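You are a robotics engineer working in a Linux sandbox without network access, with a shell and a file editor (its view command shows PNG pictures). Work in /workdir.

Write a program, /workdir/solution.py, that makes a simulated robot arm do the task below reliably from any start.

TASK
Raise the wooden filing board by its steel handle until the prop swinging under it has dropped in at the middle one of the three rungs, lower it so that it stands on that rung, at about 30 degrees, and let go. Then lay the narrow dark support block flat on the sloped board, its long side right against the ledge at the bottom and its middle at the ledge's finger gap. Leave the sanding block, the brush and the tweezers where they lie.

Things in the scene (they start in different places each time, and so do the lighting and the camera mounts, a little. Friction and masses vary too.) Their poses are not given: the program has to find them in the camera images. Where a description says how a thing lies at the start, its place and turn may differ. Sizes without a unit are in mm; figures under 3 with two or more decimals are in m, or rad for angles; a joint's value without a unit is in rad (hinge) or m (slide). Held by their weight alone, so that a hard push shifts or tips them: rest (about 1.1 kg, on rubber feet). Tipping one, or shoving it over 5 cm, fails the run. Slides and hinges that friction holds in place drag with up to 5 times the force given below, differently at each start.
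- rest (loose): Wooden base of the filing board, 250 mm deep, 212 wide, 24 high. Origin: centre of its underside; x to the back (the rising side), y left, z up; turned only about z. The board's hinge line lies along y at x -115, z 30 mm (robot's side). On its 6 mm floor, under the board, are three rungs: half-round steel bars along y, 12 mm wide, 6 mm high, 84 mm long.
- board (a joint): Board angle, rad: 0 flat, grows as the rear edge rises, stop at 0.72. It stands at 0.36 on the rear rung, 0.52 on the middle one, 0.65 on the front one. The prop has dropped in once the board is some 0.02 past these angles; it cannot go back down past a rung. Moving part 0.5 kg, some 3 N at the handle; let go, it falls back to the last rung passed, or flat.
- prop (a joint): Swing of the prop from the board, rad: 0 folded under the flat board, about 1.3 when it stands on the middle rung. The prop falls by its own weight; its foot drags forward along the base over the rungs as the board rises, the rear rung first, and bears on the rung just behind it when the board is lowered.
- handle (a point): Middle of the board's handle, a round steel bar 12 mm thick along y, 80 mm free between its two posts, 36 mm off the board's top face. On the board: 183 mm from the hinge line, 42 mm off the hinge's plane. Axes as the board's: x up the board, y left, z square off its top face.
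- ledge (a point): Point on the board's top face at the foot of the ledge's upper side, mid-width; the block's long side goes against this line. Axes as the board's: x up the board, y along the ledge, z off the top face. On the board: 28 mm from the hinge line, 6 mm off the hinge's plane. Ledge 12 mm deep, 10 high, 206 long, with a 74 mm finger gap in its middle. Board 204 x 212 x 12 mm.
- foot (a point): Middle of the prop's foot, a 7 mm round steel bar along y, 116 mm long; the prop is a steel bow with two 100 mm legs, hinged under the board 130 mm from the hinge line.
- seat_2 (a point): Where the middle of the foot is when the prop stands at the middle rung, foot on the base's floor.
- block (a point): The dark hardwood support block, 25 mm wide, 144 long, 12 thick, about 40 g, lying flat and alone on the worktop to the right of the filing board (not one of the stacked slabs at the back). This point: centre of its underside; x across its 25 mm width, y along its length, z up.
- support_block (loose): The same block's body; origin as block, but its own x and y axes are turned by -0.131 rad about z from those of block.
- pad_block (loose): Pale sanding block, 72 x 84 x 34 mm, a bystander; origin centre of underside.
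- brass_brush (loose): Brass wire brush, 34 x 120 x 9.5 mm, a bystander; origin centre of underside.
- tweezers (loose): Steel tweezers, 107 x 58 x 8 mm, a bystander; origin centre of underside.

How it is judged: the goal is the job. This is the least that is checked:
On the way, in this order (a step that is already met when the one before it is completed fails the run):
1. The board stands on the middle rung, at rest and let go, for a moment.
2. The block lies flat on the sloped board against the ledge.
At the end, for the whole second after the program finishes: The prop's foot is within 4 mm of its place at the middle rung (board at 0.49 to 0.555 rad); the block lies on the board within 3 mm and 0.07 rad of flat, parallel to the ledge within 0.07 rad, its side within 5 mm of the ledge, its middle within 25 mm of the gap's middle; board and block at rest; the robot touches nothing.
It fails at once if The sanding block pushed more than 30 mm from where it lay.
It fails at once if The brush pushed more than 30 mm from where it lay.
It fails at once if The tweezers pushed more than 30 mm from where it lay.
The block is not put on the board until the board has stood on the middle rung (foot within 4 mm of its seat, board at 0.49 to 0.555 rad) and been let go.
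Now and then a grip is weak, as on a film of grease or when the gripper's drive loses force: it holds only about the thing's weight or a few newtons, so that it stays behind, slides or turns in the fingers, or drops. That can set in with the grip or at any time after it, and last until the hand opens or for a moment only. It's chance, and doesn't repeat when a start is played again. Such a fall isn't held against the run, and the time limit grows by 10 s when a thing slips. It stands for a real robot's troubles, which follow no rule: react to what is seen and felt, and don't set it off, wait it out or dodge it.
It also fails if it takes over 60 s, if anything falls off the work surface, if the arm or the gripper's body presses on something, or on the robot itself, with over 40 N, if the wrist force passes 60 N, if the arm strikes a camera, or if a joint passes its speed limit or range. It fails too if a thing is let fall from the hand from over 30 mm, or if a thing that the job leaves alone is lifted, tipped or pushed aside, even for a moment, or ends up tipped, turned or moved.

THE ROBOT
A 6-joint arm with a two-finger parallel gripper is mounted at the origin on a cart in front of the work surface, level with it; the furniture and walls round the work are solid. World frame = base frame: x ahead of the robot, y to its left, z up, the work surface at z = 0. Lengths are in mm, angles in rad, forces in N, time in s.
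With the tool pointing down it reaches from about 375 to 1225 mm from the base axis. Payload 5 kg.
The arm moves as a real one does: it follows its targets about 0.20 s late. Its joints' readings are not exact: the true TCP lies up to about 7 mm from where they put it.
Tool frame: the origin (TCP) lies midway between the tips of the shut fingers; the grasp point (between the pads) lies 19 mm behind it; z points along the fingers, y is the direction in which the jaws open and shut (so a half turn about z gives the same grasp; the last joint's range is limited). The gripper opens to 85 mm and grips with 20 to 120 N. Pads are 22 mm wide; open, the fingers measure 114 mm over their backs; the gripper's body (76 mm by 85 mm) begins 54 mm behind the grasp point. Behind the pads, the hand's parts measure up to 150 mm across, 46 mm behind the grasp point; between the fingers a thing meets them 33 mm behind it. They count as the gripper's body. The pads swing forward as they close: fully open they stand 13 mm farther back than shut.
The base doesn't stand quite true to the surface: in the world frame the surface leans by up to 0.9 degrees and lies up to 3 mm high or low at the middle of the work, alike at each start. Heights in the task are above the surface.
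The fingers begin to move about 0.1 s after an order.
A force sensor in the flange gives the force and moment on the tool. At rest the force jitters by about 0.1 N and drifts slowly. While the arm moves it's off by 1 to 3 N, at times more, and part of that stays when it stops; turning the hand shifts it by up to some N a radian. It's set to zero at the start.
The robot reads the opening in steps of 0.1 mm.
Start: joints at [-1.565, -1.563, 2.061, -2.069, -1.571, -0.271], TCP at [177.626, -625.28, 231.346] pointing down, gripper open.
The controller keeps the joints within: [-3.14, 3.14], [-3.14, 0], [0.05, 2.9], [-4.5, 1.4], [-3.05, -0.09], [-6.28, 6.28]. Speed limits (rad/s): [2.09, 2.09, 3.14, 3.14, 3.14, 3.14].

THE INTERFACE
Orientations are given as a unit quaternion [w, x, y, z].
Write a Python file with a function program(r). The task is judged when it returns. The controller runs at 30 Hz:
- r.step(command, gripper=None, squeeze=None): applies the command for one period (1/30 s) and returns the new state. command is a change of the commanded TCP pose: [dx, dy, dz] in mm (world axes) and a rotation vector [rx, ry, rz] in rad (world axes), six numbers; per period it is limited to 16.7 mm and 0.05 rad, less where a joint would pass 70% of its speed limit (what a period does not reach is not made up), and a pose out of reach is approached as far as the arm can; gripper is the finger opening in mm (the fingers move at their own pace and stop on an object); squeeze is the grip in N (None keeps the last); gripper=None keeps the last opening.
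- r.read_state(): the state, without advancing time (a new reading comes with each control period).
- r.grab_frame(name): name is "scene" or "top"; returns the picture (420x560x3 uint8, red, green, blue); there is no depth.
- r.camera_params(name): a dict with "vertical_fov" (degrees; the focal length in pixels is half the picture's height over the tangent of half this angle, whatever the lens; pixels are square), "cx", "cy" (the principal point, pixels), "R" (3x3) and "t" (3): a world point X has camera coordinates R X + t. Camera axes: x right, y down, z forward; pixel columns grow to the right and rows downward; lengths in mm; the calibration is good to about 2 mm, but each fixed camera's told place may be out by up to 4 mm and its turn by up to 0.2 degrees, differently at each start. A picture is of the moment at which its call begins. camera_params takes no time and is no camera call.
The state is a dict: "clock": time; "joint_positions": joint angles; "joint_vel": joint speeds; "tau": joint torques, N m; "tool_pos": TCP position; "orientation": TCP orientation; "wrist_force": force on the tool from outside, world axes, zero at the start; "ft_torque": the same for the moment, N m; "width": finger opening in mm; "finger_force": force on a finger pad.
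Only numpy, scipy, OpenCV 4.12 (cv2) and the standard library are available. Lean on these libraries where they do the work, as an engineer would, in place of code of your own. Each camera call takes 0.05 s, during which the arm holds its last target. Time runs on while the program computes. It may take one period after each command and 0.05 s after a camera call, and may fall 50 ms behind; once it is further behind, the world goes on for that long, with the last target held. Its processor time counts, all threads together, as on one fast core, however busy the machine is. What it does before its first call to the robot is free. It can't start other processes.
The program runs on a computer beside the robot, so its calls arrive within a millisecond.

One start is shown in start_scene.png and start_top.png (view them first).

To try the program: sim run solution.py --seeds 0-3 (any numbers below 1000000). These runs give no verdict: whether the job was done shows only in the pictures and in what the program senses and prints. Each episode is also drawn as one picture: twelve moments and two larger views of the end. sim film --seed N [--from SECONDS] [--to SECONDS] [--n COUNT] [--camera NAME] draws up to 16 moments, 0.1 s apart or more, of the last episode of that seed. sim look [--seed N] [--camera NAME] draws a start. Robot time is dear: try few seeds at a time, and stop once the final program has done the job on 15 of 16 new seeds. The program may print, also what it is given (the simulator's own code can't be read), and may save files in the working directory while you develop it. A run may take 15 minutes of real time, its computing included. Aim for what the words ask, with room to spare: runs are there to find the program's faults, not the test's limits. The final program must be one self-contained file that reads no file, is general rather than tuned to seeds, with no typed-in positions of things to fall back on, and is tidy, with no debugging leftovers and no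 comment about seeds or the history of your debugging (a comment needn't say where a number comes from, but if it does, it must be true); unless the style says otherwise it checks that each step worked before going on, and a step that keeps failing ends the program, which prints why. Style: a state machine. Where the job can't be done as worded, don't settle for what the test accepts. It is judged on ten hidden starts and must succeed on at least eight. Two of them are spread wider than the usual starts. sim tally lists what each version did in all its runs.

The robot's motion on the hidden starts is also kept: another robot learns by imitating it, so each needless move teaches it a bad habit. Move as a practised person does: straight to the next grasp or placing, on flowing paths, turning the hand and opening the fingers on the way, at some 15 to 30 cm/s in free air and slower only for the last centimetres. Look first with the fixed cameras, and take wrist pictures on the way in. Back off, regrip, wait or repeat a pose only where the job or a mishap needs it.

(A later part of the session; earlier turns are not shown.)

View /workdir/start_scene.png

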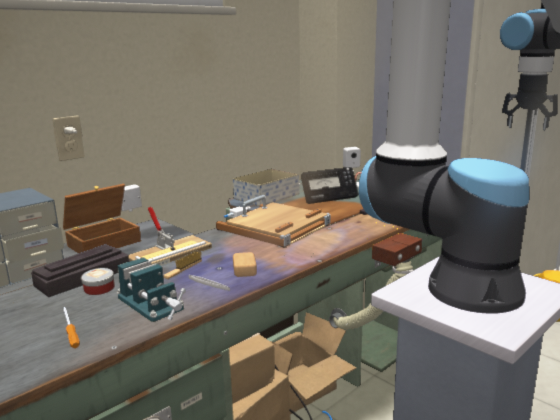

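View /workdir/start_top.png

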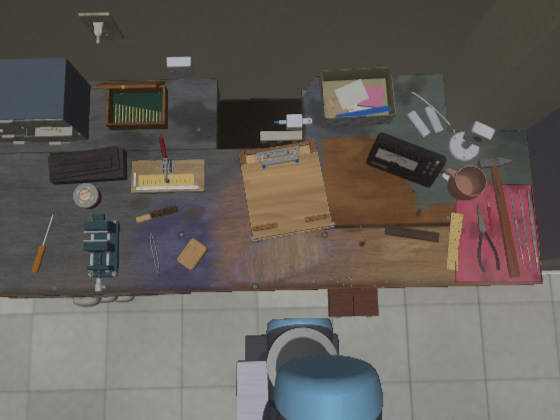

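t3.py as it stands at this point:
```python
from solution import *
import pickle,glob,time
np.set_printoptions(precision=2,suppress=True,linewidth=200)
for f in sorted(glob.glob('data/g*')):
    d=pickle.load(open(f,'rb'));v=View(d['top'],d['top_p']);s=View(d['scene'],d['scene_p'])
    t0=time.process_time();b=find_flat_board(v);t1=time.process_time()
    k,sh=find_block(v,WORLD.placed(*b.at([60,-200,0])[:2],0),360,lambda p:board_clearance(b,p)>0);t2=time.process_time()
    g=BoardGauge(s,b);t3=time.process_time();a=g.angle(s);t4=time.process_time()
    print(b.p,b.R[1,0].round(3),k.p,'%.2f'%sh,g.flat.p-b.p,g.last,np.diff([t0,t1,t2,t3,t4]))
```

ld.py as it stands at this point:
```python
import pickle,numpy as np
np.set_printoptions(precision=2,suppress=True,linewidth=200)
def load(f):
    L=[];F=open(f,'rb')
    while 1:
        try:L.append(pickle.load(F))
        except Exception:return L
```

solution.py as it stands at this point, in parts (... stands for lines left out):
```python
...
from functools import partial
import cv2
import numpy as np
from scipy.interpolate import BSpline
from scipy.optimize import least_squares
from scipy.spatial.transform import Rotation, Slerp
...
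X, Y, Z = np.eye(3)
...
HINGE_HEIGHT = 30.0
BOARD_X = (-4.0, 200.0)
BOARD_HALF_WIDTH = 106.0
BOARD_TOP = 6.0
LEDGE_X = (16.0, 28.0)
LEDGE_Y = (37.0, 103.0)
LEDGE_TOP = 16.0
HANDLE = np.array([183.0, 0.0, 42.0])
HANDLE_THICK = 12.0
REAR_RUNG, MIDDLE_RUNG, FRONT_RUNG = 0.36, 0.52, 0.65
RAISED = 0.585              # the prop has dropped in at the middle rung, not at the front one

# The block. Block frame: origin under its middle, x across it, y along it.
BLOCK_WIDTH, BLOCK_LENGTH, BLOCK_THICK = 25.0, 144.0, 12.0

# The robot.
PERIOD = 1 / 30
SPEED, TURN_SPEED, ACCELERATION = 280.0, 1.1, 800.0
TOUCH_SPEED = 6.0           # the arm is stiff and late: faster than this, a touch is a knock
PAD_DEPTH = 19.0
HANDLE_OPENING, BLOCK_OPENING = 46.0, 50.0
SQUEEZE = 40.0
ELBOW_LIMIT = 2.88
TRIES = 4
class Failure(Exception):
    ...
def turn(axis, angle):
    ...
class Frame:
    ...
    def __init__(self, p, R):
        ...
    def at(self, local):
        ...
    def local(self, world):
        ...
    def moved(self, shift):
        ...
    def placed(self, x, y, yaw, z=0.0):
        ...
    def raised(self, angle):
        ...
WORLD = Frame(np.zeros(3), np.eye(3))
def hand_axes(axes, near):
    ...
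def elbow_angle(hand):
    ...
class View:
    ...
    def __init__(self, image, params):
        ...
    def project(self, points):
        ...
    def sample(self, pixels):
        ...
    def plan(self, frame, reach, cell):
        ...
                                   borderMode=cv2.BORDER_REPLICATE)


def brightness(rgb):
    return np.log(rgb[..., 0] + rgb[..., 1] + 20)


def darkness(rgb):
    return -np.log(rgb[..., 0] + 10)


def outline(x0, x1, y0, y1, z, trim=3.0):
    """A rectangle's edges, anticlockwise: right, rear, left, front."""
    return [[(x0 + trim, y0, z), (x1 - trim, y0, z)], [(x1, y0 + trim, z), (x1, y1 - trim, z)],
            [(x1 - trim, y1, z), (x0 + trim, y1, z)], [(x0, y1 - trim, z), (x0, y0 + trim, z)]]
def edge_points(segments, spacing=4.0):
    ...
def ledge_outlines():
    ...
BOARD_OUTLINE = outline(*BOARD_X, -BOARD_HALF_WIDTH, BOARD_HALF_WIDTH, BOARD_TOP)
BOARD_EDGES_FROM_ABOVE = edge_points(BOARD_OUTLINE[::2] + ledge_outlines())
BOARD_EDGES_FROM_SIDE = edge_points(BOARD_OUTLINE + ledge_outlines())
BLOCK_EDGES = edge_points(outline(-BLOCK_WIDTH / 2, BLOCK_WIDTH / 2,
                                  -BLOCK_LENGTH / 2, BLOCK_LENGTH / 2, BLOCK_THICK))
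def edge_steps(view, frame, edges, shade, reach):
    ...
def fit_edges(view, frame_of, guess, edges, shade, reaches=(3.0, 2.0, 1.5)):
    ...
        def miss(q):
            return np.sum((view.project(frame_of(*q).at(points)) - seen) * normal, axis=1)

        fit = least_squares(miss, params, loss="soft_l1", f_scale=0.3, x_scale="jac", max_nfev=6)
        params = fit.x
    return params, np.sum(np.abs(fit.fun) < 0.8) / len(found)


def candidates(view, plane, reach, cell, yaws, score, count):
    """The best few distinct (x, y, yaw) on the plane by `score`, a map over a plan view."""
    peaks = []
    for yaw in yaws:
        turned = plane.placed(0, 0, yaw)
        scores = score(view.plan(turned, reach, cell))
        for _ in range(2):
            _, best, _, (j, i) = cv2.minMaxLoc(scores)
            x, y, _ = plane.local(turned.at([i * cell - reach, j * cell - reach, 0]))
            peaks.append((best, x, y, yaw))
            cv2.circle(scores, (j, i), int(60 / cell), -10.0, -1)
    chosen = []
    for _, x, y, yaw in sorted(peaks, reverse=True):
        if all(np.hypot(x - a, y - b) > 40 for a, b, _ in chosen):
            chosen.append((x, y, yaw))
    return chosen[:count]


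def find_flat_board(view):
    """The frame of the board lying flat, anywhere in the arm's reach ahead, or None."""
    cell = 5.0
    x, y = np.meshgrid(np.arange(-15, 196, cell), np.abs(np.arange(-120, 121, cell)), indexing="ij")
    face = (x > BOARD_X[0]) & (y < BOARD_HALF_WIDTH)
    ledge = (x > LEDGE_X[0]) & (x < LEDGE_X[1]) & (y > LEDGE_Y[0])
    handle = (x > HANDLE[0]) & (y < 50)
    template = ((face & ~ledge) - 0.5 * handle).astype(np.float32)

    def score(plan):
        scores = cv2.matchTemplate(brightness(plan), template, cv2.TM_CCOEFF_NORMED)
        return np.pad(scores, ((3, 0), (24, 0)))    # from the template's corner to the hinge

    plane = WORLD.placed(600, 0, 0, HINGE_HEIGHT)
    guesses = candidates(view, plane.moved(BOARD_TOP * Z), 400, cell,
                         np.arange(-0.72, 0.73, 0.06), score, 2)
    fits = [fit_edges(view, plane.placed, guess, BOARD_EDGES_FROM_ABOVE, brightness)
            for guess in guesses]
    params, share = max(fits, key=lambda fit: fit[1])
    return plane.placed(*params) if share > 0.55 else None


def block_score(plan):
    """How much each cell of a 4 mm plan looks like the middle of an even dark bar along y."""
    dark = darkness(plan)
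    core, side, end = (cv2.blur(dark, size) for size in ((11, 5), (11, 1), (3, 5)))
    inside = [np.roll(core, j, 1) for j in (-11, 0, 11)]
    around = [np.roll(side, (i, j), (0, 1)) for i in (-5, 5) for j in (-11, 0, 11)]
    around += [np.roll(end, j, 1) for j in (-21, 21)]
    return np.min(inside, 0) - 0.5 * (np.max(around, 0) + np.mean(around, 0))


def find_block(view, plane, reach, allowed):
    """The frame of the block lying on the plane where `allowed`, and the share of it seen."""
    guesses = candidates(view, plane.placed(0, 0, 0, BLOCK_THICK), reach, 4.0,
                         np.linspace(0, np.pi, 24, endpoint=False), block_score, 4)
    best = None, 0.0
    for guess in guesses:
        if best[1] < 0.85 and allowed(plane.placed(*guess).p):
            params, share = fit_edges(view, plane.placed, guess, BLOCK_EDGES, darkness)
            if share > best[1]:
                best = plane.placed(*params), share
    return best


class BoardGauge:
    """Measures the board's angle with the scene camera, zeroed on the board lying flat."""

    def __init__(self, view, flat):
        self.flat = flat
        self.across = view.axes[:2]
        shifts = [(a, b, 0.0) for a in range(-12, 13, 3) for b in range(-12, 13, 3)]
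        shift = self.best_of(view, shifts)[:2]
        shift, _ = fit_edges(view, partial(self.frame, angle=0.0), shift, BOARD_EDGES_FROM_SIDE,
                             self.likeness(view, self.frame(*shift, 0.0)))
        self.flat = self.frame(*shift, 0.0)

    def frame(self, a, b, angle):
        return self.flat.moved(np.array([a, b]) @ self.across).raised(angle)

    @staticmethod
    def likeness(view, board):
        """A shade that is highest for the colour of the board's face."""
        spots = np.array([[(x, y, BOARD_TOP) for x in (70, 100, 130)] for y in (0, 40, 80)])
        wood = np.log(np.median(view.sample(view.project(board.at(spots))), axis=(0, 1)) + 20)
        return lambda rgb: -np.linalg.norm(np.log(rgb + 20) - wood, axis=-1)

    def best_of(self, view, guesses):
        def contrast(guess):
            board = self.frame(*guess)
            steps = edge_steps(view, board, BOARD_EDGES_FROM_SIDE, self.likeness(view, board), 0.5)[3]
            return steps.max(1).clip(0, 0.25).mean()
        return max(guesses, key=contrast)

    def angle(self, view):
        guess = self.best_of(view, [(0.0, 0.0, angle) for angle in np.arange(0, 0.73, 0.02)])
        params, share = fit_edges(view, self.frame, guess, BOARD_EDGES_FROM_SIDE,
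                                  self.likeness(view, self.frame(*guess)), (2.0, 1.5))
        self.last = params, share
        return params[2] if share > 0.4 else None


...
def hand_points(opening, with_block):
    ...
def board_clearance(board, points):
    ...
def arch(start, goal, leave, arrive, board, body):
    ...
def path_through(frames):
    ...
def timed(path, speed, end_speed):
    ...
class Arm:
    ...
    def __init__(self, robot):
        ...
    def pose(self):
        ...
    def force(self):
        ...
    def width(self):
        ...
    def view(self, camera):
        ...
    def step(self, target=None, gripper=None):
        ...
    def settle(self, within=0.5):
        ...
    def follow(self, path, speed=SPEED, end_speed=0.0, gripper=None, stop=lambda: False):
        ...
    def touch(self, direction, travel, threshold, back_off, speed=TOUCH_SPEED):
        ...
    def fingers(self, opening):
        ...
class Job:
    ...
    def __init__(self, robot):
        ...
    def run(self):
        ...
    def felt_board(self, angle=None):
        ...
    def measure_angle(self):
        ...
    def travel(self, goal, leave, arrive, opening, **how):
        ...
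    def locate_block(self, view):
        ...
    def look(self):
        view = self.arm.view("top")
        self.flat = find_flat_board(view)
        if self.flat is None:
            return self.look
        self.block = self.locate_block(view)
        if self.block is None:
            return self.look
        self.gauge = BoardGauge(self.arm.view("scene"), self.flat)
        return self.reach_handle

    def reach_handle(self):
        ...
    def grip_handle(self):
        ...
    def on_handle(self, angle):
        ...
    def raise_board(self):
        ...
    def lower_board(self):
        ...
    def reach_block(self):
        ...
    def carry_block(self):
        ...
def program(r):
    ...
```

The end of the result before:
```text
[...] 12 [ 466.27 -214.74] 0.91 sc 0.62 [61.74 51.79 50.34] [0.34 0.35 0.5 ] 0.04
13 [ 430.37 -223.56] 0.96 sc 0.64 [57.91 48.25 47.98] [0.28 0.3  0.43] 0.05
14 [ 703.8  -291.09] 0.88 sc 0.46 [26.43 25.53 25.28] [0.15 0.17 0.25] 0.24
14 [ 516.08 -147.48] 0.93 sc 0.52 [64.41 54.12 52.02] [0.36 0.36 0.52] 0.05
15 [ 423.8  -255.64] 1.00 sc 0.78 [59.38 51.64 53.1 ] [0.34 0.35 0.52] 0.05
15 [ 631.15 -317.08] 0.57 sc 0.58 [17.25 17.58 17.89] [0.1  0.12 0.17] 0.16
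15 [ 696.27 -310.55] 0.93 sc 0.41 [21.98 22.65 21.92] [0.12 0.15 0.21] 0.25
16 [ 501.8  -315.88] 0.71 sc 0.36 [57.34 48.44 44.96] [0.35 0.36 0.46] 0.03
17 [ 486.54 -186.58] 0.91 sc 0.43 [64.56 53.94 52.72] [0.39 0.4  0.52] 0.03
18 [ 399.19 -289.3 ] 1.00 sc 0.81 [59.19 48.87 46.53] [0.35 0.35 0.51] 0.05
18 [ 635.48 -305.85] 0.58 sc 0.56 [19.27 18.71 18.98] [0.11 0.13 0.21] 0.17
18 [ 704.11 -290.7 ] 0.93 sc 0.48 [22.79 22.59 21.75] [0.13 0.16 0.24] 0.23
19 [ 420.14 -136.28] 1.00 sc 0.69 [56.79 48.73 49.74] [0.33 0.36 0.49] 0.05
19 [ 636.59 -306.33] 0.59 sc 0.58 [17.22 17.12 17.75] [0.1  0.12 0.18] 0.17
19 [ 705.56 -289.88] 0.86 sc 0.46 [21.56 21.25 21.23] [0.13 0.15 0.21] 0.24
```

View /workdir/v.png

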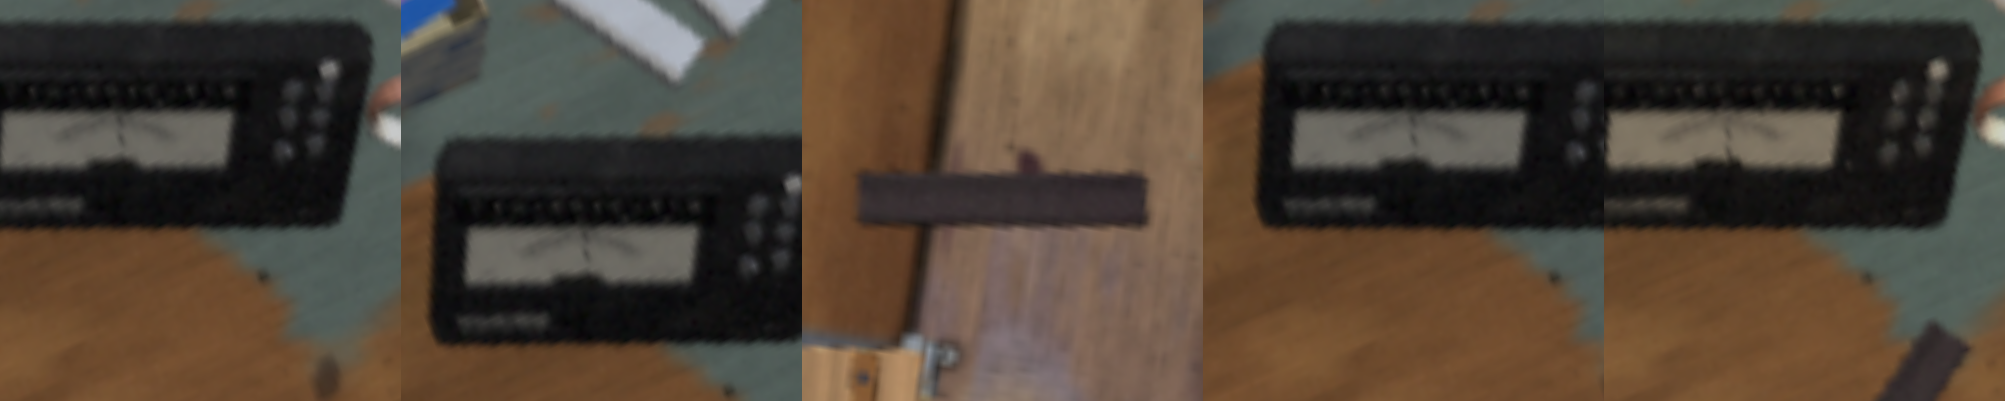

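```bash
cd /workdir; python3 - <<'E'
s=open('solution.py').read()
s=s.replace('''def darkness(rgb):
    return -np.log(rgb[..., 0] + 10)
''','''def likeness(colour):
    """A shade that is highest for this colour."""
    wanted = np.log(np.float32(colour) + 20)

    def shade(rgb):
        return -np.sqrt(np.square(np.log(rgb + 20) - wanted) @ np.ones(3, np.float32))
    return shade


def face_colour(view, board):
    spots = np.array([[(x, y, BOARD_TOP) for x in (70, 100, 130)] for y in (0, 40, 80)])
    return np.median(view.sample(view.project(board.at(spots))), axis=(0, 1))
''')
a=s.index('    @staticmethod\n    def likeness');b=s.index('    def best_of')
s=s[:a]+s[b:]
s=s.replace("self.likeness(view, self.frame(*shift, 0.0))","likeness(face_colour(view, self.frame(*shift, 0.0)))")
s=s.replace("self.likeness(view, self.frame(*guess))","likeness(face_colour(view, self.frame(*guess)))")
s=s.replace("""            steps = edge_steps(view, board, BOARD_EDGES_FROM_SIDE, self.likeness(view, board), 0.5)[3]
""","""            shade = likeness(face_colour(view, board))
            steps = edge_steps(view, board, BOARD_EDGES_FROM_SIDE, shade, 0.5)[3]
""")
s=s.replace("def candidates(view, plane, reach, cell, yaws, score, count):","def candidates(view, plane, reach, cell, yaws, shade, score, count):")
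s=s.replace('''    peaks = []
    for yaw in yaws:
        turned = plane.placed(0, 0, yaw)
        scores = score(view.plan(turned, reach, cell))
''','''    plan = shade(view.plan(plane, reach, cell))
    peaks = []
    for yaw in yaws:
        turned = plane.placed(0, 0, yaw)
        spin = cv2.getRotationMatrix2D((reach / cell, reach / cell), -np.degrees(yaw), 1)
        scores = score(cv2.warpAffine(plan, spin, plan.shape, borderMode=cv2.BORDER_REPLICATE))
''')
s=s.replace("matchTemplate(brightness(plan),","matchTemplate(plan,").replace("0.06), score, 2)","0.06), brightness, score, 2)")
s=s.replace("    dark = darkness(plan)\n","").replace("cv2.blur(dark,","cv2.blur(plan,").replace("an even dark bar along y","a block lying along y")
s=s.replace("def find_block(view, plane, reach, allowed):","def find_block(view, plane, reach, shade, allowed):").replace("endpoint=False), block_score, 4)","endpoint=False), shade, block_score, 4)").replace("BLOCK_EDGES, darkness","BLOCK_EDGES, shade")
s=s.replace("25.0, 144.0, 12.0\n","25.0, 144.0, 12.0\nBLOCK_TINT = np.array([0.32, 0.34, 0.48])   # its red, green and blue over the board's\n")
s=s.replace("360,\n                                  lambda p","360, self.block_shade,\n                                  lambda p")
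s=s.replace("        self.block = self.locate_block(view)\n","        self.block_shade = likeness(BLOCK_TINT * face_colour(view, self.flat))\n        self.block = self.locate_block(view)\n")
open('solution.py','w').write(s)
E
sed -i 's/360,lambda/360,likeness(BLOCK_TINT*face_colour(v,b)),lambda/' t3.py; python3 t3.py; sim run dev.py --seeds 0
```

```text
[430.9   99.22  30.  ] -0.194 [ 447.42 -113.01    0.  ] 0.97 [-5.87 -3.41 -5.64] (array([ 0.12, -0.18, -0.  ]), np.float64(0.7307692307692307)) [0.11 0.11 0.11 0.06]
[434.5   63.76  30.  ] 0.178 [ 479.1  -264.06    0.  ] 0.82 [ 0.25  1.73 -2.99] (array([ 0.17, -0.26, -0.  ]), np.float64(0.7961538461538461)) [0.12 0.21 0.1  0.06]
[447.19 117.54  30.  ] -0.164 [ 450.   -202.32    0.  ] 0.97 [  3.26   8.48 -10.27] (array([0.23, 0.85, 0.01]), np.float64(0.5423076923076923)) [0.13 0.13 0.11 0.06]
[455.12 -26.07  30.  ] 0.034 [ 401.71 -215.81    0.  ] 1.00 [ 4.28  4.59 -0.  ] (array([0.08, 0.42, 0.  ]), np.float64(0.6)) [0.09 0.14 0.14 0.06]
[433.3   63.69  30.  ] -0.167 [ 450.55 -168.56    0.  ] 0.97 [0.54 0.52 0.09] (array([-0.  , -0.03, -0.  ]), np.float64(0.7346153846153847)) [0.12 0.14 0.12 0.06]
[458.04  21.88  30.  ] -0.087 [ 404.39 -295.9     0.  ] 0.99 [ 2.84  3.35 -0.62] (array([0.04, 0.43, 0.01]), np.float64(0.6576923076923077)) [0.12 0.15 0.13 0.07]
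[418.69  37.58  30.  ] -0.046 [ 402.78 -273.62    0.  ] 1.00 [5.57 5.42 0.94] (array([0.02, 0.07, 0.  ]), np.float64(0.7346153846153847)) [0.12 0.13 0.1  0.06]
[433.56  95.64  30.  ] -0.107 [ 506.09 -319.4     0.  ] 0.78 [-0.39  1.07 -3.37] (array([0.03, 0.12, 0.  ]), np.float64(0.6653846153846154)) [0.12 0.2  0.12 0.06]
[480.59  27.09  30.  ] 0.109 [ 462.61 -160.92    0.  ] 0.95 [-2.32  0.09 -5.6 ] (array([-0.04,  0.08,  0.  ]), np.float64(0.6923076923076923)) [0.12 0.15 0.13 0.06]
[477.48  32.88  30.  ] 0.115 [ 505.09 -295.52    0.  ] 0.92 [0.62 0.18 1.06] (array([-0.05, -0.01,  0.  ]), np.float64(0.6807692307692308)) [0.11 0.11 0.07 0.04]
[444.27  67.49  30.  ] -0.14 [ 526.59 -237.75    0.  ] 0.76 [-1.37 -0.84 -1.37] (array([-0.06,  0.07,  0.  ]), np.float64(0.7423076923076923)) [0.07 0.16 0.09 0.05]
[436.58 116.29  30.  ] -0.131 [ 465.73 -204.21    0.  ] 0.89 [-1.57 -1.33 -0.54] (array([-0.03,  0.34,  0.  ]), np.float64(0.65)) [0.1  0.11 0.07 0.04]
[463.15  83.39  30.  ] -0.094 [ 466.23 -214.68    0.  ] 0.96 [-5.52 -4.66 -2.11] (array([0.02, 0.03, 0.  ]), np.float64(0.7307692307692307)) [0.09 0.11 0.09 0.05]
[433.41 120.98  30.  ] -0.186 [  -1830.48 -153511.39       0.  ] 0.74 [ 8.16 10.74 -3.94] (array([ 0.1 , -0.46, -0.01]), np.float64(0.7038461538461539)) [0.09 0.15 0.09 0.05]
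[426.26  71.63  30.  ] 0.149 [ 516.22 -147.77    0.  ] 0.95 [ 0.82  1.23 -0.74] (array([0.  , 0.04, 0.  ]), np.float64(0.8423076923076923)) [0.11 0.11 0.1  0.04]
[459.22  71.51  30.  ] -0.06 [ 423.67 -256.16    0.  ] 0.99 [ 2.91  7.16 -8.24] (array([-0.02, -0.27, -0.  ]), np.float64(0.676923076923077)) [0.08 0.1  0.08 0.04]
[423.13  41.98  30.  ] -0.053 [ 502.06 -317.5     0.  ] 0.76 [ 5.56  6.44 -0.72] (array([ 0.05, -0.34, -0.  ]), np.float64(0.7807692307692308)) [0.09 0.18 0.09 0.05]
[432.62 121.24  30.  ] -0.182 [ 486.52 -186.62    0.  ] 0.92 [-4.16 -2.37 -4.5 ] (array([ 0.01, -0.11, -0.  ]), np.float64(0.676923076923077)) [0.1  0.11 0.07 0.04]
[450.52  98.87  30.  ] -0.165 [ 399.24 -289.2     0.  ] 1.00 [-4.85 -3.41 -3.69] (array([-0.02,  0.01,  0.  ]), np.float64(0.7346153846153847)) [0.08 0.1  0.1  0.07]
[427.05 113.99  30.  ] -0.176 [ 420.02 -136.34    0.  ] 1.00 [-2.59 -1.56 -2.58] (array([ 0.03, -0.12, -0.  ]), np.float64(0.7730769230769231)) [0.11 0.12 0.09 0.05]
seed 0: ran (21.67 s, 0.1 s of it while the program computed)
  peaks (forces smoothed over 0.04 s; joint_speed as a share of its limit): {'wrist_N': 22.76, 'joint_speed': 0.48}
  printed:
    0.00 look
    log 596_5553
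    0.20 reach_handle
    3.93 grip_handle
    4.87 raise_board
         measure_angle 0.5762759534299734
    top 0.5762759534299734 (array([-0.289, -2.418,  0.576]), np.float64(0.8769230769230769))
    6.98 lower_board
    contact [568.867  71.851 140.277]
         measure_angle 0.5129363927336883
    stand 0.5129363927336883 (array([-0.621, -2.381,  0.513]), np.float64(0.8961538461538462))
    8.77 reach_block
    table [ 440.694 -111.701   -5.657] [-6.739  1.336  0.   ]
    width 23.760000000000005
    13.00 carry_block
    board [ 8.012  0.013 -2.21 ]
    ledge [ 0.668  0.005 -1.565]
    DONE 19.6 bias [-6.739  1.336 -2.357]
seed 0 drawn, picture: /workdir/pics/film_23_0.png
1 run
```

View /workdir/pics/film_23_0.png

```bash
cd /workdir; cat > show.py <<'E'
import sys
from ld import *
L=load('logs/%s.pkl'%sys.argv[1]);a,b=float(sys.argv[2]),float(sys.argv[3]);k=int(sys.argv[4])
np.set_printoptions(precision=1,floatmode='fixed')
for i,s in enumerate(L):
    if 'im' not in s and a<=s['clock']<=b and i%k==0:print('%.2f'%s['clock'],s['tag'],s['fn'],s['tool_pos'],s['cp']-s['tool_pos'],'F',s['wrist_force'],'w %.1f %.1f'%(s['width'],s['finger_force']))
E
python3 show.py 596_5553 3.6 5 1;python3 show.py 596_5553 5 9 2; python3 show.py 596_5553 11 19 3
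```

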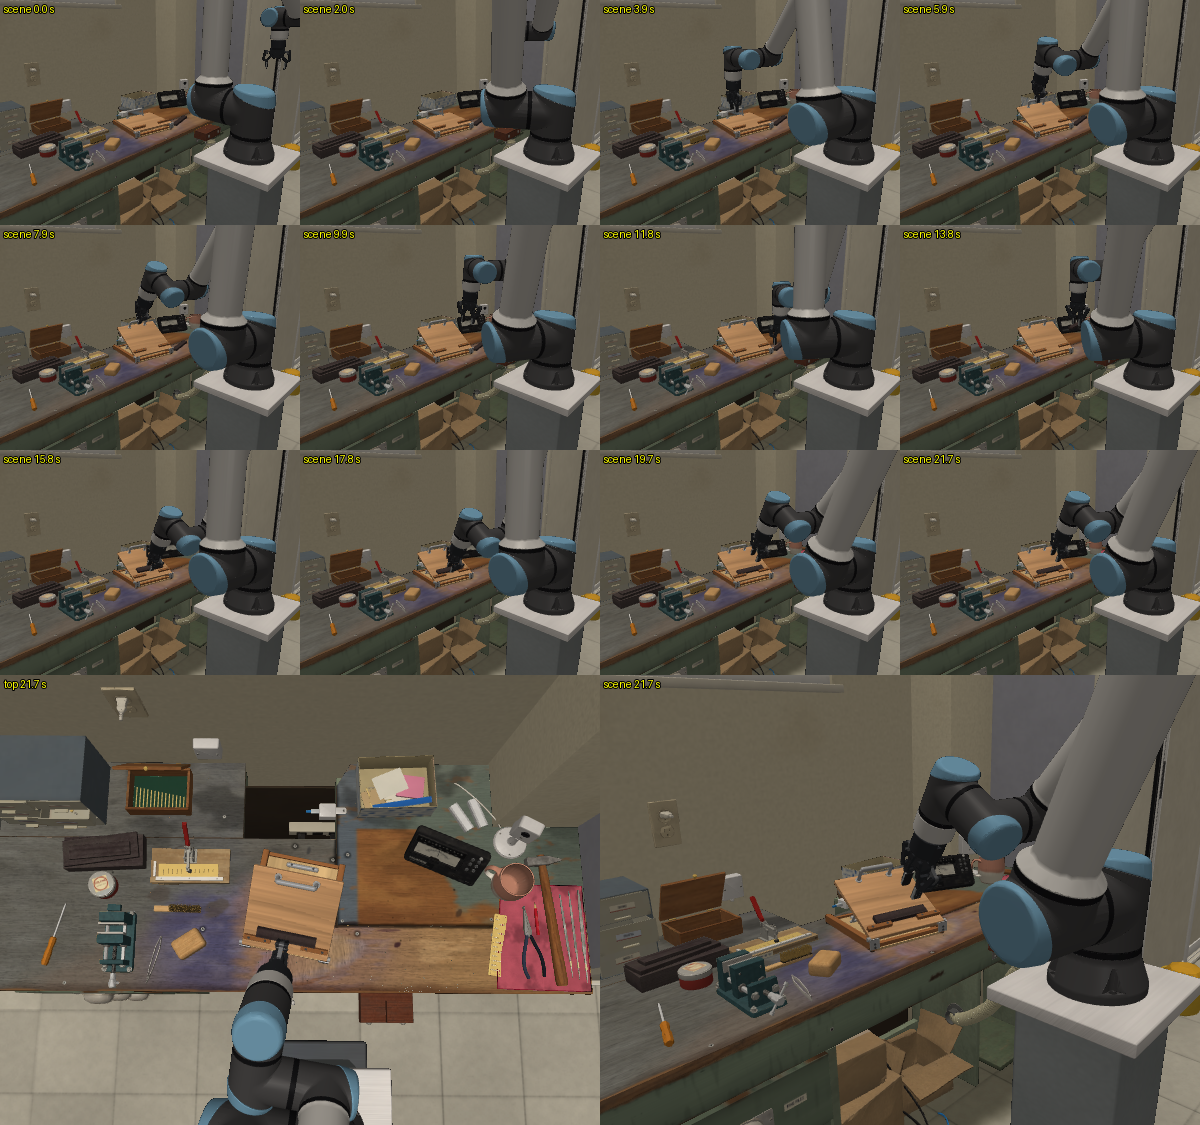

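```text
3.60 reach_handle follow [606.7  56.9  73.1] [  3.7   6.7 -18.7] F [ 1.4 -0.3 -2.6] w 45.9 0.0
3.63 reach_handle follow [607.7  58.8  68.8] [  2.7   4.8 -15.8] F [ 1.5 -1.0 -2.9] w 45.9 0.0
3.67 reach_handle settle [608.4  60.2  65.1] [  2.0   3.4 -12.1] F [ 1.6 -0.3 -1.0] w 45.9 0.0
3.70 reach_handle settle [608.9  61.2  62.0] [ 1.5  2.4 -9.0] F [ 1.9 -0.6 -0.7] w 45.9 0.0
3.73 reach_handle settle [609.3  61.9  59.6] [ 1.1  1.7 -6.6] F [ 2.1 -0.4 -1.5] w 45.9 0.0
3.77 reach_handle settle [609.6  62.5  57.7] [ 0.8  1.2 -4.7] F [ 2.0 -1.0 -0.7] w 45.9 0.0
3.80 reach_handle settle [609.8  62.8  56.2] [ 0.6  0.8 -3.2] F [ 2.0 -1.3 -0.3] w 45.9 0.0
3.83 reach_handle settle [609.9  63.1  55.2] [ 0.5  0.6 -2.2] F [ 2.1 -1.4 -0.0] w 45.9 0.0
3.87 reach_handle settle [610.0  63.3  54.5] [ 0.4  0.4 -1.5] F [ 1.8 -1.2 -0.5] w 45.9 0.0
3.90 reach_handle settle [610.1  63.4  54.1] [ 0.3  0.3 -1.1] F [ 1.9 -1.5 -0.6] w 45.9 0.0
3.93 reach_handle settle [610.2  63.5  53.7] [ 0.2  0.2 -0.7] F [ 1.2 -0.7 -0.7] w 45.9 0.0
3.97 grip_handle grip_handle [610.3  63.5  53.5] [ 0.1  0.1 -0.5] F [ 1.3 -0.9 -0.3] w 45.9 0.0
4.00 grip_handle grip_handle [610.3  63.5  53.3] [ 0.1  0.1 -0.3] F [ 0.9 -0.4 -0.0] w 45.9 0.0
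4.03 grip_handle grip_handle [610.3  63.6  53.2] [ 0.1  0.1 -0.2] F [ 1.1 -0.4  0.3] w 45.9 0.0
4.07 grip_handle grip_handle [610.4  63.6  53.2] [ 0.0  0.0 -0.2] F [ 1.4 -0.3  0.5] w 42.5 0.0
4.10 grip_handle grip_handle [610.4  63.6  53.1] [ 0.0  0.0 -0.1] F [ 1.4 -0.7 -0.0] w 37.6 0.0
4.13 grip_handle grip_handle [610.4  63.6  53.1] [ 0.0  0.0 -0.1] F [ 1.6 -1.0  0.3] w 32.9 0.0
4.17 grip_handle grip_handle [610.4  63.6  53.1] [ 0.0  0.0 -0.1] F [ 1.2 -0.6  0.1] w 30.6 0.0
4.20 grip_handle grip_handle [610.4  63.6  53.0] [ 0.0  0.0 -0.0] F [ 1.4 -0.3  0.3] w 29.3 0.0
4.23 grip_handle grip_handle [610.4  63.6  53.0] [ 0.0  0.0 -0.0] F [ 1.7 -0.6  0.1] w 28.1 0.0
4.27 grip_handle grip_handle [610.4  63.6  53.0] [ 0.0  0.0 -0.0] F [ 1.5 -0.4  0.1] w 26.9 0.0
4.30 grip_handle grip_handle [610.3  63.7  52.9] [ 0.1 -0.0  0.1] F [-4.7  0.5  5.1] w 25.7 3.0
4.33 grip_handle grip_handle [610.1  63.7  52.9] [-6.4  1.3  0.1] F [-3.6  0.5  3.8] w 24.6 2.5
4.37 grip_handle settle [609.9  63.8  52.8] [-6.3  1.2  0.2] F [-2.2  0.4  2.6] w 23.4 2.2
4.40 grip_handle settle [609.4  63.9  52.9] [-5.7  1.1  0.1] F [ 1.1 -0.4 -0.0] w 22.2 0.3
4.43 grip_handle settle [608.5  64.0  53.0] [-4.8  1.0  0.0] F [ 1.6 -0.2 -0.3] w 25.1 0.0
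4.47 grip_handle settle [607.4  64.2  53.0] [-3.7  0.7 -0.0] F [ 1.9 -0.3 -0.6] w 25.7 0.0
4.50 grip_handle settle [606.4  64.4  53.0] [-2.7  0.5  0.0] F [ 2.0 -0.9 -0.0] w 25.7 0.0
4.53 grip_handle settle [605.6  64.6  53.0] [-2.0  0.4  0.0] F [ 1.9 -0.6 -0.2] w 25.7 0.0
4.57 grip_handle settle [605.1  64.7  53.0] [-1.4  0.3  0.0] F [ 2.2 -0.9 -0.1] w 25.7 0.0
4.60 grip_handle fingers [604.6  64.8  53.0] [-1.0  0.2  0.0] F [ 2.1 -0.6  0.0] w 25.7 0.0
4.63 grip_handle fingers [604.4  64.8  53.0] [-0.7  0.1  0.0] F [ 1.7 -0.6  0.1] w 25.7 0.0
4.67 grip_handle fingers [604.2  64.9  53.0] [-0.5  0.1 -0.0] F [ 1.5 -1.3 -0.5] w 25.7 0.0
4.70 grip_handle fingers [604.0  64.9  53.0] [-0.3  0.1 -0.0] F [ 1.4 -0.7  0.0] w 22.2 0.0
4.73 grip_handle fingers [603.9  64.9  53.0] [-0.2  0.0 -0.0] F [ 1.8 -1.0  0.0] w 17.4 0.0
4.77 grip_handle fingers [603.8  64.9  53.0] [-0.2  0.0 -0.0] F [ 9.0 -2.7 -1.2] w 12.4 5.3
4.80 grip_handle fingers [603.9  64.9  53.1] [-0.2  0.1 -0.1] F [ 1.0 -0.9  2.7] w 10.4 40.0
4.83 grip_handle fingers [603.9  64.9  53.1] [-0.2  0.1 -0.1] F [ 1.7 -1.3  1.6] w 10.4 39.9
4.87 grip_handle fingers [603.9  64.9  53.1] [-0.2  0.1 -0.1] F [ 2.1 -1.3  1.3] w 10.4 39.8
4.90 raise_board follow [603.9  64.9  53.1] [-0.3  0.1  0.8] F [ 2.5 -1.1  0.7] w 10.4 39.8
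4.93 raise_board follow [603.9  64.9  53.1] [-0.5  0.1  1.7] F [ 2.8 -0.9  0.4] w 10.4 39.7
4.97 raise_board follow [603.9  64.9  53.2] [-0.6  0.1  2.6] F [ 4.3 -1.3 -2.3] w 10.4 39.5
5.00 raise_board follow [603.8  64.9  53.4] [-0.9  0.2  4.7] F [ 4.2 -1.4 -2.5] w 10.4 39.5
5.03 raise_board follow [603.8  64.9  53.9] [-1.2  0.3  6.9] F [ 4.6 -1.4 -2.8] w 10.4 39.5
5.10 raise_board follow [603.5  65.0  55.5] [-1.9  0.4 10.9] F [ 3.2 -0.9 -3.7] w 10.4 39.5
5.17 raise_board follow [602.9  65.1  58.7] [-2.6  0.6 13.4] F [ 2.2 -2.8 -3.6] w 10.4 39.5
5.23 raise_board follow [602.2  65.2  63.0] [-3.2  0.7 14.6] F [ 3.8 -1.4 -3.0] w 10.4 39.5
5.30 raise_board follow [601.1  65.5  67.9] [-3.7  0.7 15.2] F [ 4.1 -0.5 -4.0] w 10.4 39.5
5.37 raise_board follow [599.9  65.7  73.2] [-4.2  0.8 15.5] F [ 2.2 -0.1 -2.1] w 10.4 39.5
5.43 raise_board follow [598.5  66.0  78.5] [-4.7  0.9 15.6] F [ 2.3 -0.9 -3.5] w 10.4 39.4
5.50 raise_board follow [596.8  66.4  83.9] [-5.1  1.0 15.5] F [ 1.1 -0.6 -3.5] w 10.4 39.4
5.57 raise_board follow [595.1  66.7  89.3] [-5.5  1.0 15.5] F [ 0.8 -0.5 -2.5] w 10.4 39.4
5.63 raise_board follow [593.1  67.1  94.7] [-5.9  1.1 15.4] F [-0.0  1.4 -3.6] w 10.4 39.4
5.70 raise_board follow [591.0  67.6 100.0] [-6.3  1.2 15.2] F [ 0.9  0.2 -3.5] w 10.4 39.4
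5.77 raise_board follow [588.7  68.0 105.2] [-6.7  1.2 15.1] F [ 0.8  0.8 -3.6] w 10.4 39.4
5.83 raise_board follow [586.2  68.5 110.3] [-7.1  1.3 14.9] F [ 0.9  0.4 -4.4] w 10.4 39.4
5.90 raise_board follow [583.6  69.0 115.4] [-7.5  1.4 14.7] F [ 0.1 -1.9 -2.7] w 10.4 39.4
5.97 raise_board follow [580.9  69.6 120.4] [-8.0  1.5 14.5] F [ 1.2  0.0 -2.3] w 10.4 39.4
6.03 raise_board follow [578.0  70.1 125.3] [-8.4  1.6 14.3] F [ 0.4  0.5 -4.4] w 10.4 39.4
6.10 raise_board follow [575.0  70.7 130.2] [-8.8  1.7 14.0] F [ 0.3  1.3 -4.3] w 10.4 39.4
6.17 raise_board follow [571.8  71.3 134.9] [-8.7  1.7 13.1] F [-0.5 -0.4 -3.5] w 10.4 39.4
6.23 raise_board follow [568.6  72.0 139.4] [-6.6  1.3 10.1] F [-1.5 -1.1 -4.1] w 10.4 39.4
6.30 raise_board settle [565.7  72.6 143.2] [-4.3  0.8  7.0] F [-1.2 -0.8 -4.1] w 10.4 39.4
6.37 raise_board settle [563.4  73.0 145.9] [-2.1  0.4  4.3] F [-0.6 -0.4 -4.2] w 10.4 39.4
6.43 raise_board settle [562.1  73.3 147.6] [-0.8  0.1  2.6] F [-1.0 -0.0 -4.4] w 10.4 39.4
6.50 raise_board settle [561.4  73.4 148.5] [-0.0 -0.1  1.7] F [-0.8  0.3 -4.6] w 10.4 39.4
6.57 raise_board settle [561.0  73.5 149.0] [ 0.3 -0.1  1.3] F [-0.6 -0.5 -5.0] w 10.4 39.4
6.63 raise_board settle [560.9  73.5 149.2] [ 0.5 -0.1  1.0] F [-0.4  0.2 -4.6] w 10.4 39.4
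6.70 raise_board settle [560.8  73.5 149.3] [ 0.6 -0.1  0.9] F [ 0.1  0.3 -4.7] w 10.4 39.4
6.77 raise_board settle [560.8  73.5 149.4] [ 0.6 -0.1  0.8] F [-0.2  0.1 -4.9] w 10.4 39.4
6.83 raise_board settle [560.8  73.5 149.4] [ 0.6 -0.1  0.8] F [-0.6  0.5 -4.8] w 10.4 39.4
6.90 raise_board settle [560.7  73.5 149.5] [ 0.6 -0.1  0.8] F [-0.6  0.1 -4.6] w 10.4 39.4
7.05 lower_board follow [560.7  73.5 149.5] [ 1.3 -0.3 -0.0] F [-0.4  0.2 -4.6] w 10.4 39.4
7.12 lower_board follow [560.8  73.5 149.3] [ 2.8 -0.6 -1.8] F [-1.2  0.6 -3.5] w 10.4 39.5
7.18 lower_board follow [561.4  73.4 148.7] [ 3.8 -0.8 -3.1] F [-1.1  0.7 -2.9] w 10.4 39.5
7.25 lower_board follow [562.4  73.2 147.5] [ 3.6 -0.7 -3.0] F [-0.8 -0.2 -4.5] w 10.4 39.5
7.32 lower_board touch [563.5  72.9 146.2] [ 2.7 -0.5 -1.9] F [-0.7 -0.9 -3.6] w 10.4 39.5
7.38 lower_board touch [564.5  72.7 145.1] [ 2.0 -0.4 -1.2] F [-0.6 -0.9 -3.0] w 10.4 39.5
7.45 lower_board touch [565.2  72.6 144.4] [ 1.6 -0.3 -0.7] F [-0.5 -0.9 -3.4] w 10.4 39.5
7.52 lower_board touch [565.6  72.5 143.9] [ 1.4 -0.3 -0.5] F [-0.1 -0.6 -2.9] w 10.4 39.6
7.58 lower_board touch [566.0  72.4 143.5] [ 1.3 -0.2 -0.4] F [ 0.5 -0.4 -2.8] w 10.4 39.6
7.65 lower_board touch [566.3  72.4 143.1] [ 1.3 -0.2 -0.3] F [ 0.0 -0.6 -2.6] w 10.4 39.6
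7.72 lower_board touch [566.6  72.3 142.8] [ 1.2 -0.2 -0.3] F [ 0.4 -0.0 -2.7] w 10.4 39.6
7.78 lower_board touch [566.9  72.3 142.5] [ 1.2 -0.2 -0.3] F [ 0.4  0.3 -3.1] w 10.4 39.6
7.85 lower_board touch [567.1  72.2 142.2] [ 1.2 -0.2 -0.3] F [ 0.2 -0.3 -2.3] w 10.4 39.6
7.92 lower_board touch [567.4  72.1 141.9] [ 1.2 -0.2 -0.3] F [ 0.1  0.5 -2.1] w 10.4 39.6
7.98 lower_board touch [567.7  72.1 141.6] [ 1.2 -0.2 -0.3] F [-0.2 -0.7 -2.3] w 10.4 39.6
8.05 lower_board touch [567.9  72.0 141.3] [ 1.2 -0.2 -0.3] F [ 0.0  0.1 -2.3] w 10.4 39.6
8.12 lower_board touch [568.2  72.0 141.0] [ 1.2 -0.2 -0.3] F [-0.3 -0.2 -1.8] w 10.4 39.6
8.18 lower_board touch [568.5  71.9 140.7] [ 1.2 -0.2 -0.3] F [-0.3 -0.4 -1.8] w 10.4 39.6
8.25 lower_board touch [568.7  71.9 140.4] [ 1.2 -0.2 -0.3] F [-0.8 -1.0 -1.2] w 10.4 39.7
8.32 lower_board touch [569.1  71.8 140.2] [-1.2  0.2  2.2] F [-3.7  0.1  3.5] w 10.4 40.2
8.38 lower_board fingers [569.2  71.8 140.3] [0.0 0.0 0.7] F [-1.6 -0.2  0.9] w 10.4 39.8
8.45 lower_board fingers [569.0  71.9 140.5] [ 0.2 -0.0  0.5] F [ 0.9 -0.5 -0.9] w 10.4 39.5
8.52 lower_board fingers [569.1  71.8 140.8] [ 0.1 -0.0  0.2] F [ 1.5 -0.5  1.5] w 18.7 0.0
8.58 lower_board fingers [569.2  71.8 141.0] [ 0.0 -0.0  0.0] F [ 1.7 -0.2  1.4] w 28.6 0.0
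8.65 lower_board fingers [569.2  71.8 141.0] [-0.0  0.0  0.0] F [ 1.8 -0.8  1.3] w 35.8 0.0
8.72 lower_board fingers [569.2  71.8 141.0] [-0.0  0.0  0.0] F [ 1.7 -0.6  1.5] w 36.0 0.0
8.80 reach_block follow [569.2  71.8 141.0] [-0.6  0.1  1.0] F [ 1.8 -0.7  1.5] w 36.0 0.0
8.87 reach_block follow [569.1  71.8 141.1] [-2.0  0.3  3.3] F [ 1.6 -0.5  0.9] w 36.0 0.0
8.93 reach_block follow [568.6  71.9 141.8] [-5.1  0.6  8.4] F [ 0.9 -0.8  1.0] w 44.4 0.0
9.00 reach_block follow [567.3  72.0 143.8] [-9.4  0.0 15.0] F [ 1.7 -1.7  1.1] w 49.9 0.0
11.00 reach_block touch [ 440.7 -111.7    3.8] [ 0.0 -0.0 -1.2] F [ 0.0  0.5 -0.4] w 50.0 0.0
11.10 reach_block touch [ 440.7 -111.7    3.1] [-0.0 -0.0 -1.1] F [-0.5 -0.3 -0.3] w 50.0 0.0
11.20 reach_block touch [ 440.7 -111.7    2.5] [-0.0  0.0 -1.1] F [-0.8  0.4 -0.6] w 50.0 0.0
11.30 reach_block touch [ 440.7 -111.7    1.9] [-0.0  0.0 -1.1] F [-1.2 -0.1 -0.3] w 50.0 0.0
11.40 reach_block touch [ 440.7 -111.7    1.3] [ 0.0 -0.0 -1.1] F [-1.2  0.0 -0.3] w 50.0 0.0
11.50 reach_block touch [ 440.7 -111.7    0.7] [ 0.0  0.0 -1.1] F [-1.1  0.3 -1.2] w 50.0 0.0
11.60 reach_block touch [ 440.7 -111.7    0.1] [-0.0  0.0 -1.1] F [-1.0  0.4 -0.3] w 50.0 0.0
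11.70 reach_block touch [ 440.7 -111.7   -0.5] [ 0.0  0.0 -1.1] F [-0.7  0.2 -0.4] w 50.0 0.0
11.80 reach_block touch [ 440.7 -111.7   -1.1] [-0.0  0.0 -1.1] F [-0.0  0.4 -0.1] w 50.0 0.0
11.90 reach_block touch [ 440.7 -111.7   -1.7] [ 0.0  0.0 -1.1] F [ 0.4  0.1 -0.6] w 50.0 0.0
12.00 reach_block touch [ 440.7 -111.7   -2.3] [ 0.0  0.0 -1.1] F [ 0.2  0.1 -0.6] w 50.0 0.0
12.10 reach_block touch [ 440.7 -111.7   -2.9] [ 0.0 -0.0 -1.1] F [-0.1 -0.0 -0.7] w 50.0 0.0
12.20 reach_block touch [ 440.7 -111.7   -3.5] [-0.0  0.0 -1.1] F [ 0.2  0.2 -0.3] w 50.0 0.0
12.30 reach_block touch [ 440.7 -111.7   -4.1] [-0.0  0.0 -1.1] F [-0.7  0.8 -0.6] w 50.0 0.0
12.40 reach_block touch [ 440.7 -111.7   -4.7] [ 0.0  0.0 -1.1] F [-1.0  0.7 -0.1] w 50.0 0.0
12.50 reach_block touch [ 440.7 -111.7   -5.3] [ 0.0 -0.0 -1.1] F [0.1 0.8 0.1] w 50.0 0.0
12.60 reach_block touch [ 440.7 -111.7   -5.8] [-0.1  0.1  7.4] F [-6.2  6.0 21.3] w 50.0 10.6
12.70 reach_block fingers [ 440.6 -111.6   -4.3] [ 0.1 -0.1  4.0] F [-0.2  0.2 -0.3] w 50.0 0.0
12.80 reach_block fingers [ 440.7 -111.7   -1.9] [-0.0  0.0  1.5] F [ 0.2  1.3 -0.3] w 41.7 0.0
12.90 reach_block fingers [ 440.7 -111.7   -0.9] [-0.0  0.0  0.5] F [ 0.1  0.6 -0.2] w 26.8 0.0
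13.00 reach_block fingers [ 440.8 -111.7   -0.5] [-0.1  0.1  0.1] F [ 0.4 -0.0 -0.5] w 23.8 39.2
13.10 carry_block follow [ 440.6 -111.6   -0.3] [0.1 0.1 4.0] F [ 0.4  0.4 -1.2] w 23.8 39.2
13.20 carry_block follow [ 440.6 -111.5    1.5] [ 0.2  0.8 13.8] F [-0.2  0.1 -0.8] w 23.8 39.2
13.30 carry_block follow [ 440.5 -111.1    7.9] [ 0.3  3.2 26.7] F [ 0.1 -0.7 -2.7] w 23.8 39.2
13.40 carry_block follow [ 440.7 -109.6   21.0] [ 0.4  7.2 39.6] F [-0.9  0.2 -2.2] w 23.8 39.2
13.50 carry_block follow [ 441.3 -106.3   40.9] [ 0.3 11.1 46.5] F [-0.9  0.8 -1.5] w 23.8 39.2
13.60 carry_block follow [ 442.0 -101.0   65.1] [ 0.0 14.5 48.5] F [-0.4  0.2 -2.3] w 23.8 39.2
13.70 carry_block follow [442.6 -93.9  90.9] [-0.1 17.7 48.3] F [-0.2 -0.6 -1.3] w 23.8 39.2
13.80 carry_block follow [443.2 -85.0 116.9] [ 0.0 21.3 47.1] F [-0.8 -2.4  1.0] w 23.8 39.2
13.90 carry_block follow [443.8 -74.2 142.4] [ 0.2 26.2 44.4] F [-1.8 -1.6 -0.2] w 23.8 39.2
14.00 carry_block follow [444.5 -60.9 166.6] [ 0.6 32.8 39.0] F [0.5 0.6 1.7] w 23.8 39.2
14.10 carry_block follow [445.4 -44.2 188.2] [ 0.8 37.8 27.9] F [-0.0  0.2  3.0] w 23.8 39.3
14.20 carry_block follow [446.5 -24.5 204.4] [ 0.9 40.5 12.4] F [0.2 0.0 0.9] w 23.8 39.3
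14.30 carry_block follow [447.7  -3.4 212.4] [ 0.8 40.5 -5.7] F [0.7 0.3 2.1] w 23.8 39.3
14.40 carry_block follow [449.1  17.9 210.5] [  0.4  37.7 -24.2] F [ 2.2 -2.8  1.8] w 23.8 39.3
14.50 carry_block follow [450.6  37.9 198.5] [ -0.2  31.3 -36.3] F [1.4 1.6 3.0] w 23.8 39.3
14.60 carry_block follow [451.7  54.9 179.3] [ -0.3  24.8 -42.7] F [1.4 0.4 1.2] w 23.8 39.3
14.70 carry_block follow [452.6  68.4 156.5] [  0.2  19.2 -46.2] F [ 1.4 -0.2  0.1] w 23.8 39.3
14.80 carry_block follow [453.7  78.9 131.8] [  0.9  13.3 -43.7] F [ 1.3 -0.7  2.0] w 23.8 39.3
14.90 carry_block follow [454.9  86.4 107.8] [  1.4   7.5 -34.5] F [ 0.5 -1.1 -0.8] w 23.8 39.3
15.00 carry_block follow [456.0  90.7  88.3] [  1.5   3.2 -21.5] F [ 0.9 -0.9 -1.0] w 23.8 39.3
15.10 carry_block touch [456.9  92.7  75.4] [  1.0   1.2 -10.1] F [1.4 0.7 0.9] w 23.8 39.3
15.20 carry_block touch [457.3  93.5  68.8] [ 0.8  0.3 -4.1] F [ 1.7 -1.4  0.8] w 23.8 39.3
15.30 carry_block touch [457.7  93.7  66.2] [ 0.7  0.0 -1.9] F [ 1.9 -1.3  0.6] w 23.8 39.3
15.40 carry_block touch [458.1  93.8  65.0] [ 0.6 -0.1 -1.3] F [ 1.6 -1.2  0.6] w 23.8 39.3
15.50 carry_block touch [458.4  93.7  64.3] [ 0.6 -0.1 -1.1] F [ 1.5 -1.4  0.7] w 23.8 39.3
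15.60 carry_block touch [458.7  93.7  63.7] [ 0.6 -0.1 -1.0] F [ 1.7 -1.8  0.8] w 23.8 39.3
15.70 carry_block touch [459.0  93.6  63.1] [ 0.6 -0.1 -1.0] F [ 2.1 -0.8  0.8] w 23.8 39.3
15.80 carry_block touch [459.3  93.6  62.6] [ 0.6 -0.1 -1.0] F [ 2.1 -0.4  0.3] w 23.8 39.3
15.90 carry_block touch [459.6  93.5  62.1] [ 0.6 -0.1 -1.0] F [ 1.8 -0.4  0.5] w 23.8 39.3
16.00 carry_block touch [459.9  93.5  61.5] [ 0.6 -0.1 -1.0] F [ 1.8 -0.1  0.9] w 23.8 39.3
16.10 carry_block touch [460.2  93.4  61.0] [ 0.6 -0.1 -1.0] F [ 2.2 -0.0  0.9] w 23.8 39.3
16.20 carry_block touch [460.5  93.3  60.5] [ 0.6 -0.1 -0.9] F [ 1.7 -0.6  0.4] w 23.8 39.3
16.30 carry_block touch [460.8  93.3  60.0] [ 0.6 -0.1 -1.0] F [ 1.6 -0.7  0.7] w 23.8 39.3
16.40 carry_block touch [461.1  93.2  59.5] [ 0.6 -0.1 -0.9] F [ 0.6 -0.8  1.0] w 23.8 39.3
16.50 carry_block touch [461.4  93.2  58.9] [ 0.6 -0.1 -1.0] F [ 1.7 -0.2  0.6] w 23.8 39.3
16.60 carry_block touch [461.7  93.1  58.4] [ 0.6 -0.1 -1.0] F [ 1.7 -0.4  1.0] w 23.8 39.3
16.70 carry_block touch [461.9  93.1  57.9] [ 0.6 -0.1 -1.0] F [ 1.2 -0.0  0.5] w 23.8 39.3
16.80 carry_block touch [462.2  93.0  57.4] [ 0.6 -0.1 -1.0] F [1.3 0.2 1.4] w 23.8 39.4
16.90 carry_block touch [462.5  93.0  56.9] [ 0.6 -0.1 -1.0] F [-0.7  0.9  4.9] w 23.8 39.9
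17.00 carry_block touch [462.8  92.9  56.7] [-0.5  0.1  0.6] F [-12.1   1.5  22.5] w 23.8 42.3
17.10 carry_block touch [462.5  93.0  57.0] [-0.9  0.2 -0.2] F [ 1.8 -0.3  3.0] w 23.8 39.4
17.20 carry_block touch [462.1  93.0  57.1] [-1.1  0.2 -0.6] F [ 1.7 -0.9  2.1] w 23.8 39.4
17.30 carry_block touch [461.5  93.2  56.8] [-1.2  0.2 -0.7] F [ 1.3 -0.9  1.7] w 23.8 39.4
17.40 carry_block touch [460.9  93.3  56.5] [-1.3  0.2 -0.8] F [ 1.2 -1.3  1.8] w 23.8 39.4
17.50 carry_block touch [460.2  93.4  56.1] [-1.3  0.3 -0.8] F [ 1.2 -1.9  1.4] w 23.8 39.4
17.60 carry_block touch [459.5  93.5  55.7] [-1.3  0.3 -0.8] F [ 1.0 -1.6  0.3] w 23.8 39.4
17.70 carry_block touch [458.9  93.7  55.3] [-1.3  0.3 -0.8] F [ 0.7 -1.2  1.0] w 23.8 39.4
17.80 carry_block touch [458.2  93.8  54.9] [-1.3  0.3 -0.8] F [ 0.9 -0.3  1.7] w 23.8 39.4
17.90 carry_block touch [457.5  93.9  54.5] [-1.3  0.3 -0.8] F [ 1.2 -0.1  1.2] w 23.8 39.4
18.00 carry_block touch [456.8  94.1  54.1] [-1.3  0.3 -0.8] F [ 1.4 -0.3  2.1] w 23.8 39.4
18.10 carry_block touch [456.2  94.2  53.7] [-1.3  0.3 -0.8] F [ 3.3 -0.7  2.9] w 23.8 39.4
18.20 carry_block touch [455.9  94.3  53.6] [ 0.5 -0.1  0.2] F [ 5.8 -0.7  3.6] w 23.8 39.4
18.30 carry_block fingers [456.2  94.2  53.8] [ 0.1 -0.0  0.0] F [ 2.8 -1.1  2.2] w 23.8 39.5
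18.40 carry_block fingers [456.3  94.2  53.8] [ 0.1 -0.0  0.0] F [ 2.3 -1.1  0.9] w 37.1 0.0
18.50 carry_block fingers [456.3  94.2  53.8] [ 0.0 -0.0  0.0] F [ 2.0 -1.4  1.1] w 40.0 0.0
18.60 carry_block follow [456.2  94.2  53.9] [-1.9  0.4  3.5] F [ 1.8 -1.0  0.9] w 40.0 0.0
18.70 carry_block follow [455.4  94.4  55.5] [-6.8  1.4 12.2] F [ 2.6 -1.3 -0.3] w 40.0 0.0
18.80 carry_block follow [452.2  94.9  61.2] [-13.3   2.7  23.8] F [2.1 0.3 0.1] w 40.0 0.0
18.90 carry_block follow [445.8  96.2  73.0] [-17.9   3.6  31.4] F [ 3.3 -0.6 -0.5] w 40.0 0.0
19.00 carry_block follow [437.1  98.0  89.4] [-16.2   3.2  27.6] F [ 1.1 -2.5  0.6] w 40.0 0.0
```

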